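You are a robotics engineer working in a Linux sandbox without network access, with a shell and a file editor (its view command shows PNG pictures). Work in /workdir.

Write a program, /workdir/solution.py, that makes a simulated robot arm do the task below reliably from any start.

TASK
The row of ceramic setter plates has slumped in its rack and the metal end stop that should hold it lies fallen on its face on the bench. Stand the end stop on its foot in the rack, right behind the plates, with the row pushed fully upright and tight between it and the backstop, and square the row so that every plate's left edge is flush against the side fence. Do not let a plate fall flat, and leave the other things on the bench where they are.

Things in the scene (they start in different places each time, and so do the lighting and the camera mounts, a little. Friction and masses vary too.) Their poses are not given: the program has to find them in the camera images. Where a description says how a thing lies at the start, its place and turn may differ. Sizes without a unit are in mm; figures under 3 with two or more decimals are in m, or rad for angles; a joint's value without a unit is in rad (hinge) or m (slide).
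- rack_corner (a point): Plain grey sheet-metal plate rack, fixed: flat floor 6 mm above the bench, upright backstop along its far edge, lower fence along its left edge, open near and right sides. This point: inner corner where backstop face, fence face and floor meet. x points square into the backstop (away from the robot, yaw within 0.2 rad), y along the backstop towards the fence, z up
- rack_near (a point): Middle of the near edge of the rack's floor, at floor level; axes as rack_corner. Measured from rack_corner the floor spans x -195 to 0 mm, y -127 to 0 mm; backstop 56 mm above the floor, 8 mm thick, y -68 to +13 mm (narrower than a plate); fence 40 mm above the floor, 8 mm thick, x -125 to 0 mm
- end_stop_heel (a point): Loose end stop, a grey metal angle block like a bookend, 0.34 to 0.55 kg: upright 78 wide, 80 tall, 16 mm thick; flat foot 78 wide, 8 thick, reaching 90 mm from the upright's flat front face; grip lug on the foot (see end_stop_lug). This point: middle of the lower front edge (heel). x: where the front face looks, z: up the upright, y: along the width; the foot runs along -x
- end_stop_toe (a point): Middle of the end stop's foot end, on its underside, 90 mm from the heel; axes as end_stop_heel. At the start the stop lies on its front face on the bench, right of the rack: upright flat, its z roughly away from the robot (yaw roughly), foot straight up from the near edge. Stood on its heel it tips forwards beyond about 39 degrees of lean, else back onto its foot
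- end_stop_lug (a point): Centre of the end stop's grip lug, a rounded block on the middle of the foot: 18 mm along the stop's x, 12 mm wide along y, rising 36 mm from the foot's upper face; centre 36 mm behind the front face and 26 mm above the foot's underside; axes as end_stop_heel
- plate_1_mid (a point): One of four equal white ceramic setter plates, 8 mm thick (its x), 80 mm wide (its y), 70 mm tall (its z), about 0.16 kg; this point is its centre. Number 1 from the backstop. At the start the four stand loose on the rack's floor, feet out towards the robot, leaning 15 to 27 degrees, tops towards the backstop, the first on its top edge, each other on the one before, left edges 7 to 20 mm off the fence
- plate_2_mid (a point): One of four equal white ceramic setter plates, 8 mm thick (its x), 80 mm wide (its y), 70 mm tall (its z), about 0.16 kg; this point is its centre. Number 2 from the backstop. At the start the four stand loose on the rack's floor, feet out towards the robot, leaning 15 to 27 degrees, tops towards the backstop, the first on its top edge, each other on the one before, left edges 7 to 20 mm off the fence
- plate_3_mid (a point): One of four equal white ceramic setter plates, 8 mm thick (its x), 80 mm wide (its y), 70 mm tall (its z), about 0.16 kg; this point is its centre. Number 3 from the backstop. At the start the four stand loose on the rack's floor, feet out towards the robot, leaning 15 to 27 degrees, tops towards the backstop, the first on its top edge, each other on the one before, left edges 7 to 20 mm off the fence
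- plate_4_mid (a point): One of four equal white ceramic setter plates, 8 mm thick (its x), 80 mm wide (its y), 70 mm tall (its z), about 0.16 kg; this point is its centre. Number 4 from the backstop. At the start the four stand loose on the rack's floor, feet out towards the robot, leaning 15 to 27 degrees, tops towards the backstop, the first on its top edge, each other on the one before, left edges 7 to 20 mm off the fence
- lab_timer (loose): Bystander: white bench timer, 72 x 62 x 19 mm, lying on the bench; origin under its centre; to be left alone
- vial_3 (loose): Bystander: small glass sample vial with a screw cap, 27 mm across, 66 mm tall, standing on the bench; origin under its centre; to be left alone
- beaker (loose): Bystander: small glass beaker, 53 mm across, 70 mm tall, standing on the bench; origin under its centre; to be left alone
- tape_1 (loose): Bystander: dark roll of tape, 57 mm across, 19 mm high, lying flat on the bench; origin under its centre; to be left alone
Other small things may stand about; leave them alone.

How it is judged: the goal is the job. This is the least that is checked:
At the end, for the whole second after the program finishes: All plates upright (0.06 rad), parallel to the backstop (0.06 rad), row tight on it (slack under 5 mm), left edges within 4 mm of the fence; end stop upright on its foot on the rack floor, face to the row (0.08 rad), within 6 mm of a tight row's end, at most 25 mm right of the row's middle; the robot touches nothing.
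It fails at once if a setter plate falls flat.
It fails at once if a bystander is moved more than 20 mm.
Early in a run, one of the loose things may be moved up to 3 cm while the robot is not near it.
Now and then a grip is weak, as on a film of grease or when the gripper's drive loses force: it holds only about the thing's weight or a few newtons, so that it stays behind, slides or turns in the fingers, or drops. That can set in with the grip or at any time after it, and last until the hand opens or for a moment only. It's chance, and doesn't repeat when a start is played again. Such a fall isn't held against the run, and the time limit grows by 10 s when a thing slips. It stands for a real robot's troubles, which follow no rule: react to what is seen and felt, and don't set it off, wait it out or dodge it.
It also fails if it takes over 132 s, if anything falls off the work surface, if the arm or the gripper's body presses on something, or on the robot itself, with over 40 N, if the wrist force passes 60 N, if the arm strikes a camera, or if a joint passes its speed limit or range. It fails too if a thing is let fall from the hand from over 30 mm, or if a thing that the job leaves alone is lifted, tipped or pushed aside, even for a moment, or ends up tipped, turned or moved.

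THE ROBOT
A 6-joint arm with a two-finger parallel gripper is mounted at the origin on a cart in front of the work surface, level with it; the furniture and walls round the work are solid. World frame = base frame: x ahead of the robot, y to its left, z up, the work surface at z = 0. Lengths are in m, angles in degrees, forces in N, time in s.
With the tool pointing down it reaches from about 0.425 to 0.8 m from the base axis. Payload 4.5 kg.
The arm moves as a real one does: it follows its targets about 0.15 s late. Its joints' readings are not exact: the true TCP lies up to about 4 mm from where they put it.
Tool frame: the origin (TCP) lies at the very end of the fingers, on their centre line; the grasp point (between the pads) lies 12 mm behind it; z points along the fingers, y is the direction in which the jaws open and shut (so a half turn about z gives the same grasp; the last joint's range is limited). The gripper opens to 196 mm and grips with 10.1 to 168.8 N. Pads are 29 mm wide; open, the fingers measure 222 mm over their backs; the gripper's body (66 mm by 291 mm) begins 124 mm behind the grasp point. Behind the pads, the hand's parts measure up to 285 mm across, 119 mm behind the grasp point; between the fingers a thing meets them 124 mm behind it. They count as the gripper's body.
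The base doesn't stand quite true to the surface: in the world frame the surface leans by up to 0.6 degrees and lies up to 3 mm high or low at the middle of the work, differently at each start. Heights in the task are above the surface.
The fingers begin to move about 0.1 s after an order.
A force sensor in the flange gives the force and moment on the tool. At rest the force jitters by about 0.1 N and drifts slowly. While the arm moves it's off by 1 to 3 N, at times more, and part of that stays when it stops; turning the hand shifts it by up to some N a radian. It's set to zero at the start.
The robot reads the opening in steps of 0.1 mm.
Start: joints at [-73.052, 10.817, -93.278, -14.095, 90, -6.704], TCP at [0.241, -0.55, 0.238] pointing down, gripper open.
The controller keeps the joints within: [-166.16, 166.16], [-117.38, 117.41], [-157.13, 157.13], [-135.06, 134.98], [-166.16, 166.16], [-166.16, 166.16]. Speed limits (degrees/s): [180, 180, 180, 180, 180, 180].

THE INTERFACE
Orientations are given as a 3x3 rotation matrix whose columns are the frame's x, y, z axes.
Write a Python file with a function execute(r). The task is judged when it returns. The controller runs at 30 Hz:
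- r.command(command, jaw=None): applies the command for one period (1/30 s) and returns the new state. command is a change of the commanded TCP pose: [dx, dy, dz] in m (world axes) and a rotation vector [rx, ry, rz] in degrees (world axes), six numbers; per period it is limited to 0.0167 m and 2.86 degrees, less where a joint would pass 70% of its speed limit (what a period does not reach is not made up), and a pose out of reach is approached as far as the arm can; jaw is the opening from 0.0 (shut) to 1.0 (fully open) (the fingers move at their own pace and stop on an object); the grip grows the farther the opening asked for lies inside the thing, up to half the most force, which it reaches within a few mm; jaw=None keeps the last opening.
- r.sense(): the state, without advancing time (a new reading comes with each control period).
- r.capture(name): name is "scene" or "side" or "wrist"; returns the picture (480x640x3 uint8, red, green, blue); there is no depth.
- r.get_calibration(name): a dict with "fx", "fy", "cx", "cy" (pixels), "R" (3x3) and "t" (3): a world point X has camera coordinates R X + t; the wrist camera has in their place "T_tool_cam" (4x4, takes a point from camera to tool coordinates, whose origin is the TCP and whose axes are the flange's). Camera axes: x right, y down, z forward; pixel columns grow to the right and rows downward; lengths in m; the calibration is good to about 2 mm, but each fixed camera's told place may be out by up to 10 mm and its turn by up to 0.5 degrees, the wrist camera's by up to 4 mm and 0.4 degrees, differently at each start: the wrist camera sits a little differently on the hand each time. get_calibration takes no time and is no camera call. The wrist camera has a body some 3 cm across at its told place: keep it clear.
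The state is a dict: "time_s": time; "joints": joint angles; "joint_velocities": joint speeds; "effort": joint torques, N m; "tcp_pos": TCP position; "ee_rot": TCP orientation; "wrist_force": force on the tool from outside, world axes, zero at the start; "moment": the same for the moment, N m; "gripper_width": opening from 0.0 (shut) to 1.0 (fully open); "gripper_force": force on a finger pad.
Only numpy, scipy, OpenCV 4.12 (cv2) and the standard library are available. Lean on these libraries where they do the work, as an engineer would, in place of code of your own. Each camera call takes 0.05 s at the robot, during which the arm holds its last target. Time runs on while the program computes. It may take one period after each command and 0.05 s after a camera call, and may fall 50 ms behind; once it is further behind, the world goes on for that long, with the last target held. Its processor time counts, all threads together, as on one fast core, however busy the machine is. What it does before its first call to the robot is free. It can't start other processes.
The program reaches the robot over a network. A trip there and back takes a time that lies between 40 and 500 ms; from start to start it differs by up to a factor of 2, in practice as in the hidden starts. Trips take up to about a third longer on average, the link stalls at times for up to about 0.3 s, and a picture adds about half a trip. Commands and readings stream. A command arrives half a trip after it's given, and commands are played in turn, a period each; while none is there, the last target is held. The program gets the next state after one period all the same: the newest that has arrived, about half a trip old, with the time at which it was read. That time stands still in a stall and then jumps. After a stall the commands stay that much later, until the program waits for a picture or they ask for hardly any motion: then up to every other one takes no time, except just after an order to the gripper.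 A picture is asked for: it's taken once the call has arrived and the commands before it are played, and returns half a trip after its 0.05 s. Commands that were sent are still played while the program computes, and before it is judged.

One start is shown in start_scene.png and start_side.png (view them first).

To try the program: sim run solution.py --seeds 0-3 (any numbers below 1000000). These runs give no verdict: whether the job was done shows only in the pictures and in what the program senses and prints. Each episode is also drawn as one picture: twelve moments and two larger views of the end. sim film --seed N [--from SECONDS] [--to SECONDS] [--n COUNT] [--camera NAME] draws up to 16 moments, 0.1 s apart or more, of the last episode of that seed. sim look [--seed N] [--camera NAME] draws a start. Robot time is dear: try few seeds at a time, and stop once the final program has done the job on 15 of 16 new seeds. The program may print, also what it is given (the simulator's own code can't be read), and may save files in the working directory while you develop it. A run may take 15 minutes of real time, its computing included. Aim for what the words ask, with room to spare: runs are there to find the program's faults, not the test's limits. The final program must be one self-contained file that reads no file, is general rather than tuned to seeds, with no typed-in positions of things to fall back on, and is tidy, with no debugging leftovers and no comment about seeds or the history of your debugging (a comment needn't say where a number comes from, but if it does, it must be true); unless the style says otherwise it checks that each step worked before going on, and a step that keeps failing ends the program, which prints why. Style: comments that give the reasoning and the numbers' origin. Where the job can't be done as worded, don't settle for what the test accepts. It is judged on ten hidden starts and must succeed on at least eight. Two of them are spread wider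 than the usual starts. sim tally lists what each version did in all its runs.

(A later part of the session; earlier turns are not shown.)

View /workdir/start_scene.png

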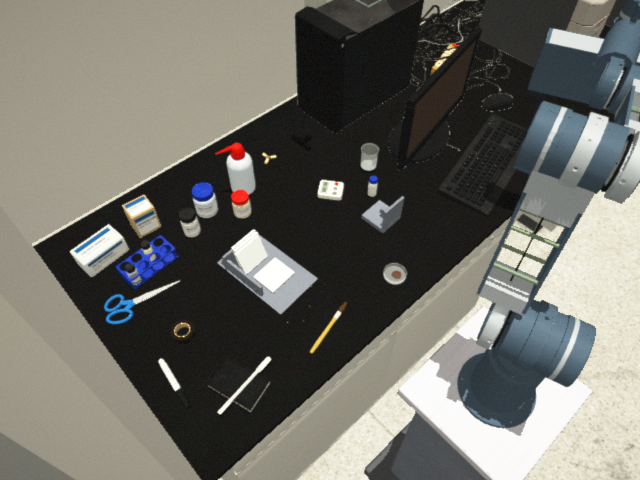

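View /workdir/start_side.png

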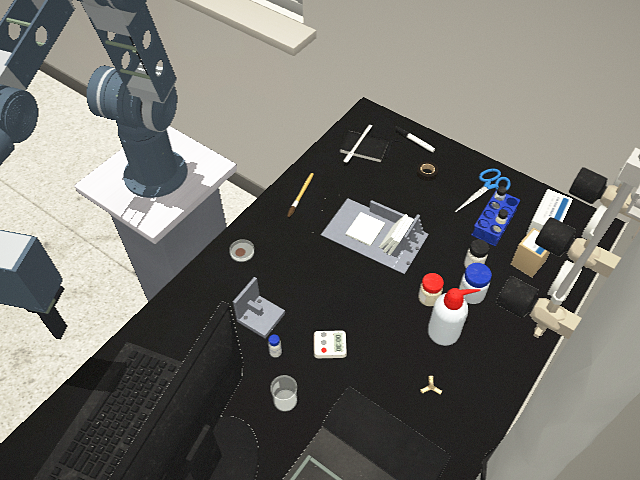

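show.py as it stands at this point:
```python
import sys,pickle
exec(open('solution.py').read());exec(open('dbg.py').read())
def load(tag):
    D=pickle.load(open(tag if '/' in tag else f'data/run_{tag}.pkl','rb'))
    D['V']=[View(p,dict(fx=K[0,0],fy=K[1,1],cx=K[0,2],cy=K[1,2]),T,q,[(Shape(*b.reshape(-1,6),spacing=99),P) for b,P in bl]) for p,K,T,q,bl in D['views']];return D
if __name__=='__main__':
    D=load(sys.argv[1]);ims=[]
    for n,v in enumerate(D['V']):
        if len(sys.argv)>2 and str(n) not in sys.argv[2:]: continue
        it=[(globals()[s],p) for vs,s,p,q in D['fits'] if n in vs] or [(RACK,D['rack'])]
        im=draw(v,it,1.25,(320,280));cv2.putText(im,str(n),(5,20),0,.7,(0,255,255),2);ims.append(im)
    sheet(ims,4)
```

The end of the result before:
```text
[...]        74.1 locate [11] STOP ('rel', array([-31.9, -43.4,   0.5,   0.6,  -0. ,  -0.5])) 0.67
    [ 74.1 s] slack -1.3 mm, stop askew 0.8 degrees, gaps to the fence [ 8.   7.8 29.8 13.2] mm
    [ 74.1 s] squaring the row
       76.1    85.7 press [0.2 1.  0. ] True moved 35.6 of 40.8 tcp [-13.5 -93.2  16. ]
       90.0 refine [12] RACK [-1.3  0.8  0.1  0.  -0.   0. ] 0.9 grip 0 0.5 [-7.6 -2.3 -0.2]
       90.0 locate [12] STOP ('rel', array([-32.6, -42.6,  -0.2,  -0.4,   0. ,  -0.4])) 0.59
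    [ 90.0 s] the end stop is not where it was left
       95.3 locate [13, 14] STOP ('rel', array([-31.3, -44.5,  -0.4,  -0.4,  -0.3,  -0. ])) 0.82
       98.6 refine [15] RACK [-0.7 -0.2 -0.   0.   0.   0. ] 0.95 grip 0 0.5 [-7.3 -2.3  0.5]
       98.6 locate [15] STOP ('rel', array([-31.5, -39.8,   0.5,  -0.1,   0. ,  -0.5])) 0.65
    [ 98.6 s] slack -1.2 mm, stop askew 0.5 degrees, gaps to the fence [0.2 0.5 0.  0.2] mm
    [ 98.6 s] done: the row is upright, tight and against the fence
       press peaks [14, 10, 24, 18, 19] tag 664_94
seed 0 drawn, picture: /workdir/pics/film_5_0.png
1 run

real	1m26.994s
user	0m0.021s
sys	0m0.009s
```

```bash
cd /workdir; python3 show.py 664_94; cat > plog.py <<'E'
from show import *
D=load(sys.argv[1]);a,b,d=D['press'][int(sys.argv[2])];L=D['log'];p0=L[a][0][:3,3]
for p,o,s in L[a:b+24:int(sys.argv[3])]: print('%.2f cmd %.2f sens %.2f F %.1f'%(s['time_s'],(p[:3,3]-p0)@d,(1000*s['tcp_pos']-p0)@d,-s['wrist_force']@d),np.round(s['wrist_force'],1),np.round(distance(p,forward(s['joints'])),2))
E
python3 plog.py 664_94 0 10;python3 plog.py 664_94 2 10
```

View /workdir/z.png

View /workdir/pics/film_5_0.png

```text
30.15 cmd 0.00 sens -22.25 F -10.2 [ -6.8  -6.8 -10.2] [22.25  0.07]
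30.57 cmd 0.00 sens -10.22 F -11.2 [ -6.7  -7.8 -11.2] [10.23  0.09]
30.91 cmd 0.00 sens -1.07 F -9.5 [-7.1 -7.1 -9.5] [1.13 0.09]
31.15 cmd 0.00 sens -0.62 F -9.2 [-6.8 -7.1 -9.2] [0.81 0.08]
31.54 cmd 0.08 sens -0.58 F -9.2 [-6.8 -6.9 -9.2] [0.81 0.08]
31.82 cmd 0.82 sens -0.57 F -9.2 [-6.6 -7.  -9.2] [1.47 0.08]
32.23 cmd 0.98 sens -0.46 F -9.5 [-6.7 -6.9 -9.5] [1.51 0.08]
32.58 cmd 1.37 sens 0.14 F -9.4 [-6.7 -7.  -9.4] [1.3  0.07]
32.90 cmd 1.83 sens 0.46 F -9.2 [-7.1 -6.9 -9.2] [1.43 0.07]
33.19 cmd 2.13 sens 0.82 F -9.0 [-6.4 -6.9 -9. ] [1.38 0.07]
33.56 cmd 2.64 sens 1.27 F -9.2 [-6.6 -7.1 -9.2] [1.43 0.07]
33.86 cmd 2.88 sens 1.50 F -9.3 [-6.7 -7.  -9.3] [1.45 0.07]
34.24 cmd 3.44 sens 2.09 F -9.2 [-6.6 -6.9 -9.2] [1.42 0.07]
34.52 cmd 3.65 sens 2.31 F -9.2 [-6.6 -7.  -9.2] [1.41 0.07]
34.91 cmd 3.95 sens 2.80 F -9.1 [-6.7 -6.9 -9.1] [1.22 0.07]
35.22 cmd 4.48 sens 3.14 F -9.7 [-6.8 -6.9 -9.7] [1.41 0.07]
35.57 cmd 4.84 sens 3.50 F -9.4 [-6.8 -7.1 -9.4] [1.4  0.07]
35.88 cmd 5.24 sens 3.89 F -9.7 [-7.  -7.3 -9.7] [1.41 0.07]
36.15 cmd 5.57 sens 4.24 F -9.2 [-7.2 -7.1 -9.2] [1.4  0.07]
36.43 cmd 5.96 sens 4.62 F -9.5 [-6.7 -6.9 -9.5] [1.4  0.07]
36.87 cmd 6.31 sens 4.99 F -9.4 [-7.1 -7.  -9.4] [1.39 0.07]
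37.15 cmd 6.70 sens 5.35 F -9.2 [-6.8 -7.  -9.2] [1.41 0.07]
37.53 cmd 7.11 sens 5.76 F -9.2 [-6.7 -7.2 -9.2] [1.41 0.07]
37.91 cmd 6.73 sens 6.17 F -3.1 [-8.  -7.8 -3.1] [0.77 0.08]
38.12 cmd 6.73 sens 6.30 F 0.9 [-8.8 -7.8  0.9] [0.79 0.11]
38.58 cmd 6.73 sens 6.45 F -5.3 [-6.7 -7.2 -5.3] [0.85 0.14]
60.81 cmd 0.00 sens 0.81 F 8.7 [-9.2 -2.2  6.2] [1.04 0.16]
61.14 cmd 0.00 sens 0.73 F 5.3 [-5.8 -2.1  5.6] [0.99 0.15]
61.52 cmd 0.00 sens -0.52 F 6.3 [-6.8 -1.8 -0.4] [0.83 0.05]
61.84 cmd 0.00 sens -0.46 F 6.9 [-7.5 -2.2 -3.7] [0.73 0.04]
62.19 cmd 0.80 sens -0.06 F 7.0 [-7.5 -1.6 -4. ] [1.03 0.04]
62.50 cmd 4.12 sens 0.00 F 6.7 [-7.2 -1.8 -4. ] [4.16 0.04]
62.77 cmd 4.44 sens 0.72 F 7.1 [-7.8 -2.3 -4.4] [3.85 0.12]
63.10 cmd 8.24 sens 4.14 F 7.5 [-8.  -1.6 -3.6] [4.24 0.14]
63.51 cmd 8.85 sens 5.01 F 7.5 [-8.  -1.8 -3.8] [3.9  0.08]
63.77 cmd 11.79 sens 7.80 F 7.7 [-8.4 -2.4 -4.4] [4.03 0.06]
64.18 cmd 13.35 sens 9.51 F 8.8 [-9.3 -1.8 -4.3] [3.89 0.07]
64.47 cmd 15.95 sens 11.96 F 8.7 [-9.3 -1.8 -3.4] [4.04 0.06]
64.85 cmd 17.68 sens 13.83 F 8.5 [-9.  -1.7 -4. ] [3.9  0.06]
65.09 cmd 19.82 sens 15.90 F 8.3 [-8.8 -1.7 -4.7] [3.98 0.07]
65.52 cmd 21.93 sens 17.97 F 8.7 [-9.3 -1.6 -3.6] [4.01 0.06]
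65.85 cmd 23.60 sens 20.24 F 8.8 [-9.4 -1.8 -4.1] [3.43 0.07]
66.14 cmd 24.97 sens 21.02 F 8.7 [-9.3 -1.7 -4.7] [3.99 0.07]
66.48 cmd 26.79 sens 22.89 F 9.1 [-9.7 -1.6 -3.7] [3.95 0.06]
66.83 cmd 29.12 sens 25.15 F 9.3 [-9.9 -1.9 -4.2] [4.01 0.06]
67.09 cmd 30.79 sens 26.81 F 9.0 [-9.4 -1.4 -4.6] [4.03 0.07]
67.50 cmd 33.43 sens 29.37 F 9.4 [-9.9 -1.4 -3.9] [4.12 0.07]
67.84 cmd 34.96 sens 30.99 F 8.5 [-9.  -1.7 -3.9] [4.02 0.07]
68.18 cmd 36.88 sens 33.30 F 8.6 [-9.2 -2.  -3.7] [3.65 0.08]
68.43 cmd 37.12 sens 34.55 F 8.3 [-8.9 -2.  -4.1] [2.65 0.07]
68.82 cmd 37.95 sens 36.67 F 8.8 [-9.3 -1.4 -4.1] [1.44 0.07]
69.17 cmd 38.86 sens 37.33 F 9.2 [-9.7 -1.7 -3.9] [1.66 0.07]
69.47 cmd 39.61 sens 38.11 F 9.0 [-9.6 -1.5 -4.3] [1.63 0.07]
69.83 cmd 39.98 sens 38.32 F 15.7 [-16.   -0.3  -1.6] [1.69 0.03]
70.13 cmd 40.14 sens 38.41 F 24.7 [-25.1   0.2   5.7] [1.77 0.09]
70.35 cmd 38.52 sens 38.42 F 28.6 [-29.2  -0.2   9. ] [0.29 0.12]
70.83 cmd 38.51 sens 38.40 F 21.2 [-21.7  -0.3   6.3] [0.36 0.09]
```

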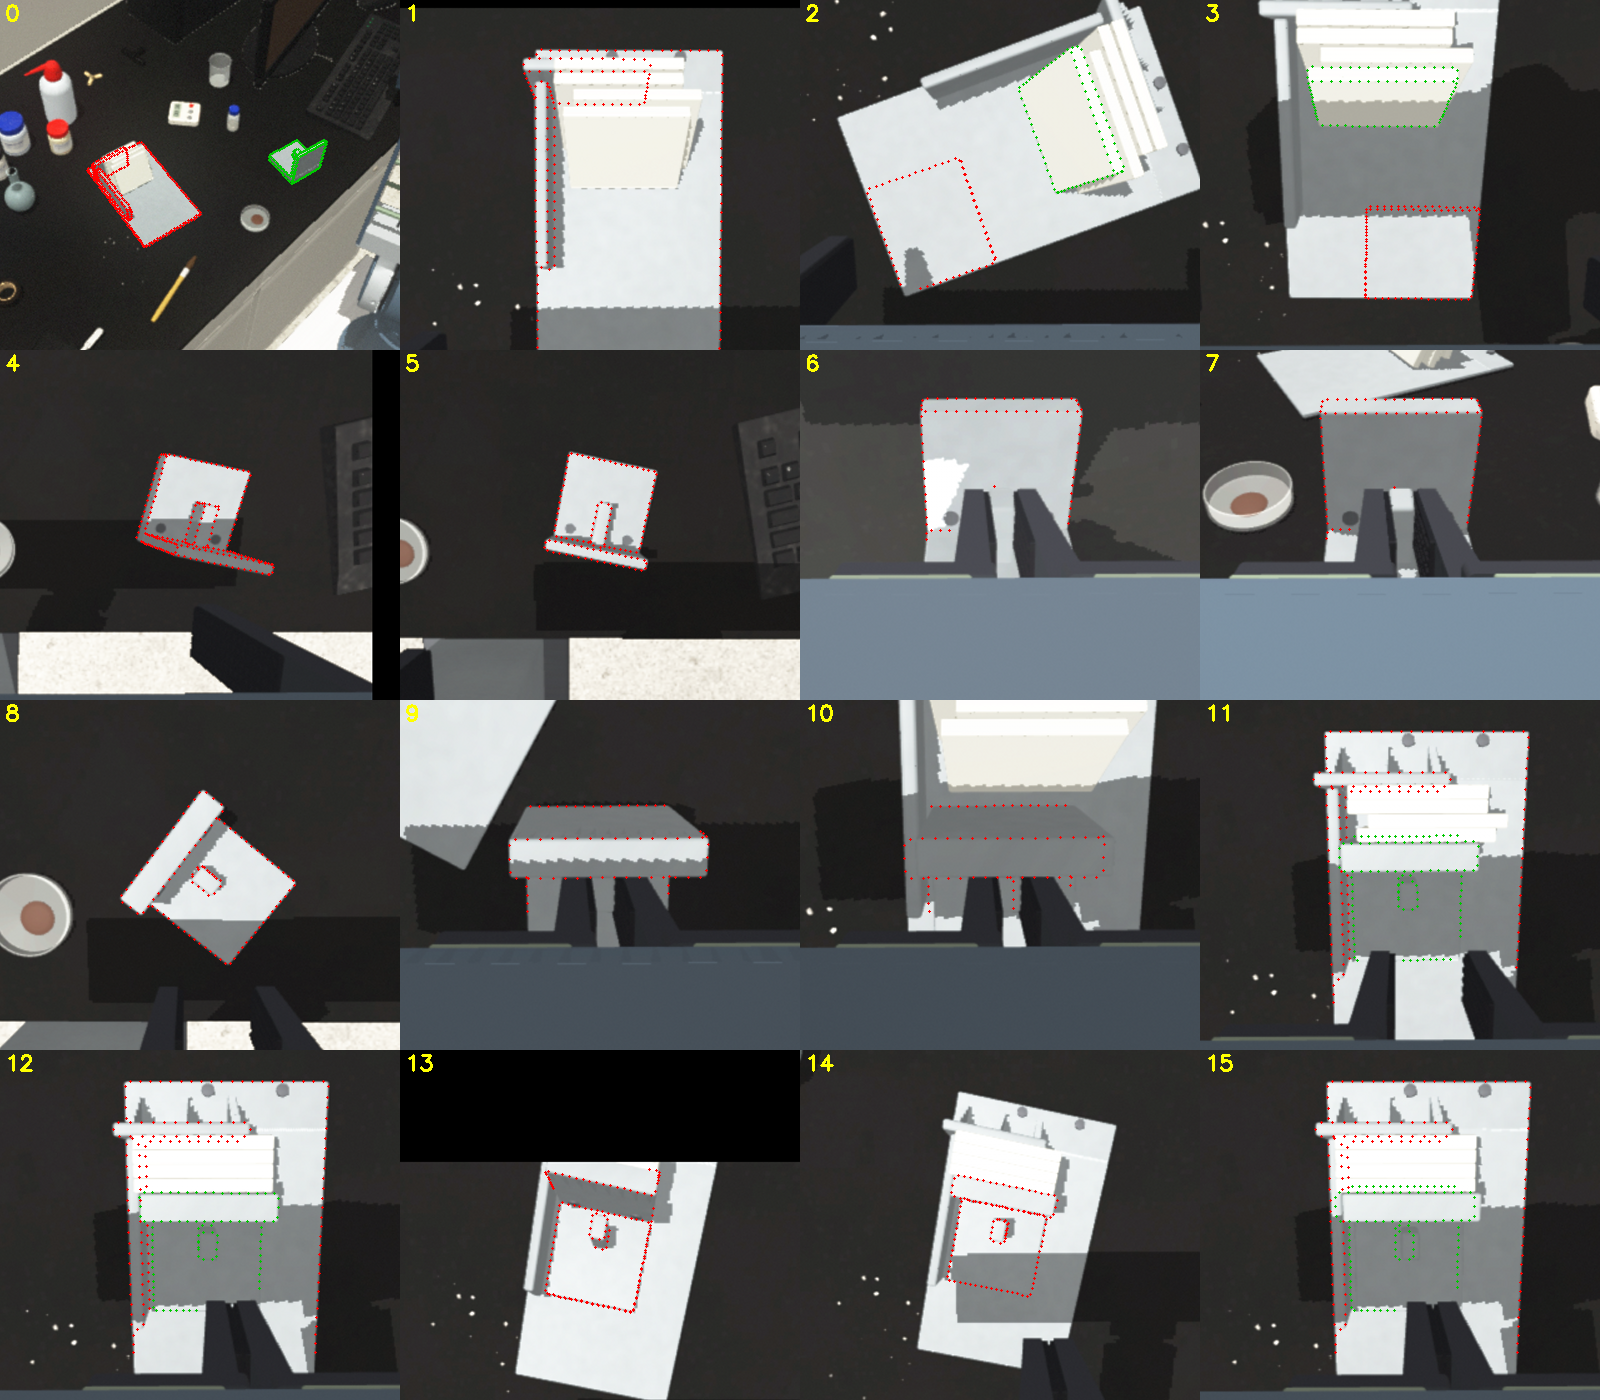

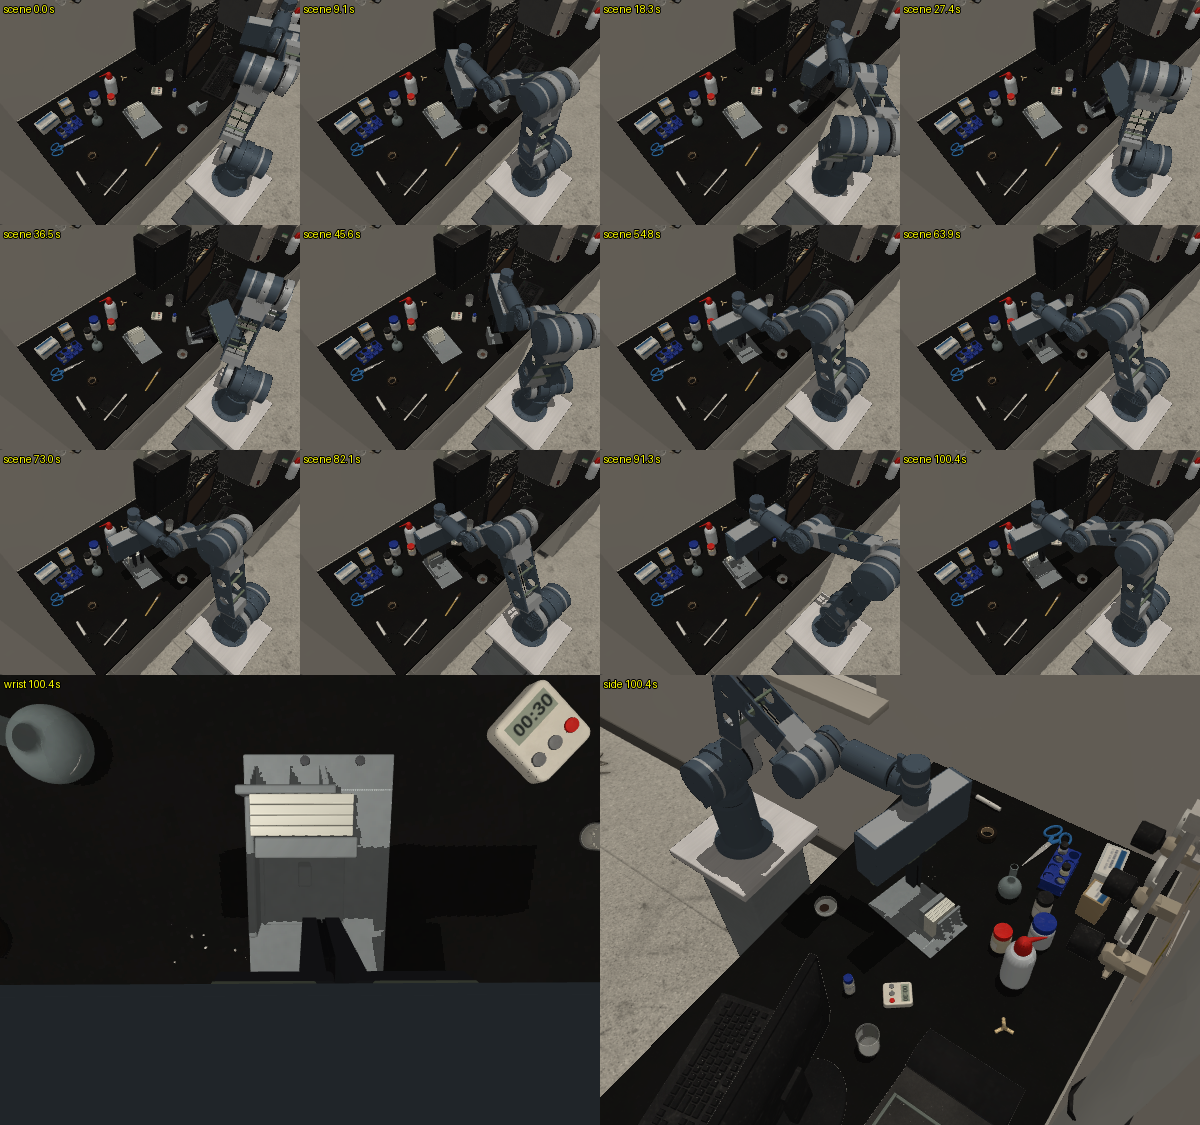

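```bash
cd /workdir; cat > t8.py <<'E'
from show import *
D=load('664_94');L=D['log']
i=next(i for i,l in enumerate(L) if l[1]<10)
print([(s['time_s'],round(196*s['gripper_width'],1),round(s['gripper_force'])) for _,_,s in L[i:i+36:2]])
j=next(j for j in range(i,len(L)) if L[j][1]>10)
print([(s['time_s'],round(196*s['gripper_width'],1),round(s['gripper_force'])) for _,_,s in L[j:j+30:2]])
print(six(D['rack']))
for g in (1,1.5,2.2):
  for n in (4,5,6,7,8,9):
    v=D['V'][n];v.smooth=cv2.GaussianBlur(255*(v.picture/255)**g,(0,0),.6).astype(np.float32)
    p=[p for vs,s,p,q in D['fits'] if n in vs][0]
    p2,q=refine([v],STOP,p,[10,10,10,.3,.3,5],(3,2,2));e=np.concatenate([((v.project(apply(p2,m[0]))-m[1])*m[2]).sum(1) for m in [v.match(STOP,p2,2)]]);print(g,n,six(p2),round(q,2),np.median(abs(e)).round(2))
print(D['V'][10].picture[60:70,300:306,1].std(),D['V'][10].picture[235:245,300:320,1].std())
E
python3 t8.py
```

```text
[(20.0583, 34.0, 0), (20.125, 34.0, 0), (20.1917, 34.0, 0), (20.225, 34.0, 0), (20.2917, 34.0, 0), (20.3583, 34.0, 0), (20.425, 34.0, 0), (20.4417, 34.0, 0), (20.4917, 34.0, 0), (20.5583, 34.0, 0), (20.625, 34.0, 0), (20.7833, 14.5, 0), (20.85, 11.6, 84), (20.8833, 11.6, 84), (20.9417, 11.6, 84), (21.0083, 11.6, 84), (21.075, 11.6, 84), (21.15, 11.6, 84)]
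[(37.9417, 11.6, 84), (38.0083, 11.6, 84), (38.0333, 11.6, 84), (38.0333, 11.6, 84), (38.0917, 11.6, 84), (38.1583, 11.6, 84), (38.225, 11.6, 84), (38.3833, 11.6, 84), (38.45, 11.6, 84), (38.5417, 16.4, 0), (38.6083, 27.9, 0), (38.675, 32.5, 0), (38.6917, 32.9, 0), (38.725, 33.5, 0), (38.7917, 33.8, 0)]
[664.3   94.72  11.7  -11.38   0.01   0.35]
1 4 [ 359.04 -247.34    4.2   -11.6     0.06   89.95] 0.88 0.16
1 5 [ 360.34 -247.3     3.97  -11.82   -0.06   89.91] 0.93 0.25
1 6 [ 359.45 -247.67   26.29  -11.85    0.35   92.05] 0.96 0.11
1 7 [ 407.3  -162.81   31.19   52.39   -0.15    3.68] 0.9 0.11
1 8 [ 409.04 -162.49    4.44   51.73    0.06    0.2 ] 0.99 0.2
1 9 [511.14 -52.05  24.05  18.38  -0.06   0.21] 0.92 0.21
1.5 4 [ 358.95 -247.63    3.44  -11.69    0.08   89.97] 0.89 0.19
1.5 5 [ 360.33 -247.37    2.67  -11.75   -0.07   89.92] 0.94 0.31
1.5 6 [ 359.26 -247.66   25.96  -11.86    0.36   92.07] 0.97 0.12
1.5 7 [ 407.58 -162.51   30.99   52.34   -0.16    3.71] 0.9 0.1
1.5 8 [ 408.98 -162.53    3.36   51.72    0.06    0.22] 0.99 0.26
1.5 9 [510.99 -52.13  23.62  18.42  -0.06   0.24] 0.91 0.19
2.2 4 [ 358.84 -247.98    2.51  -11.78    0.11   89.97] 0.88 0.23
2.2 5 [ 360.3  -247.45    1.43  -11.68   -0.08   89.95] 0.94 0.34
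2.2 6 [ 359.05 -247.65   25.57  -11.85    0.36   92.08] 0.97 0.13
2.2 7 [ 408.   -162.15   30.79   51.99   -0.19    3.74] 0.88 0.09
2.2 8 [ 408.92 -162.61    1.99   51.72    0.06    0.25] 0.99 0.24
2.2 9 [510.87 -52.2   23.31  18.44  -0.07   0.24] 0.89 0.16
0.49888766 3.9277856
```

```bash
cd /workdir; cat > t9.py <<'E'
from show import *
D=load('664_94');P=pickle.load(open('data/probe_51939.pkl','rb'));c=P['cal']['wrist'];M=c['T_tool_cam'].copy();M[:3,3]*=1000
pics,rack,x,L=pickle.load(open('data/touch.pkl','rb'))
sets={'0':([v[0] for v in D['views'][1:6]],D['mount']),'15':([p for p,s in pics],M@twist(x[6:])),'7':([im for n,im,s,_ in P['pics'] if n=='wrist'][:7],M@twist([.94,-.33,-.2,.38,-.11,.2]))}
T=Shape((-14.5,14.5,98,111,-60,0),(-14.5,14.5,-111,-98,-60,0),spacing=2.5)
T.directions=T.directions[T.points[:,2]>-30];T.points=T.points[T.points[:,2]>-30]
ims=[]
for k,(pp,m) in sets.items():
    print(k,'bundle',m[:3,3]-M[:3,3])
    for p in pp:
        v=View(p,c,m,1);x,q=fit([v],T,lambda x:(np.eye(4),[shift(*x)@m]),[3,3,3],(6,3,2,2));print('  ',x,round(q,2))
    v.picture=255*(np.mean(pp,0)/255).astype(np.float32)**.4
    ims+=[draw(v,[(T,np.eye(4))],8,(70,60),centre=(5,y,-5)) for y in (-100,100)]
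sheet(ims,2)
E
python3 t9.py
```

View /workdir/z.png

```text
0 bundle [ 3.42 -2.82 -1.84]
   [-0.82  0.31  1.78] 0.45
   [-0.35 -0.94  5.3 ] 0.74
   [-1.23 -0.84  5.38] 0.52
   [-1.25 -0.79  5.69] 0.52
   [-0.17 -0.99  5.69] 0.77
15 bundle [ 2.04  0.39 -0.06]
   [-2.48 -0.3   5.38] 0.44
   [-2.2  -0.34  5.11] 0.5
   [-1.47 -0.48  5.35] 0.58
7 bundle [ 0.37  0.94 -0.12]
   [ 0.41 -0.65  3.48] 0.69
   [ 0.18 -0.7   3.46] 0.79
   [ 0.06 -0.72  3.38] 0.76
   [-0.01 -0.7   3.3 ] 0.78
   [-1.29 -0.64  3.19] 0.52
   [-0.79 -0.68  3.49] 0.4
   [ 0.48 -0.72  3.27] 0.92
```

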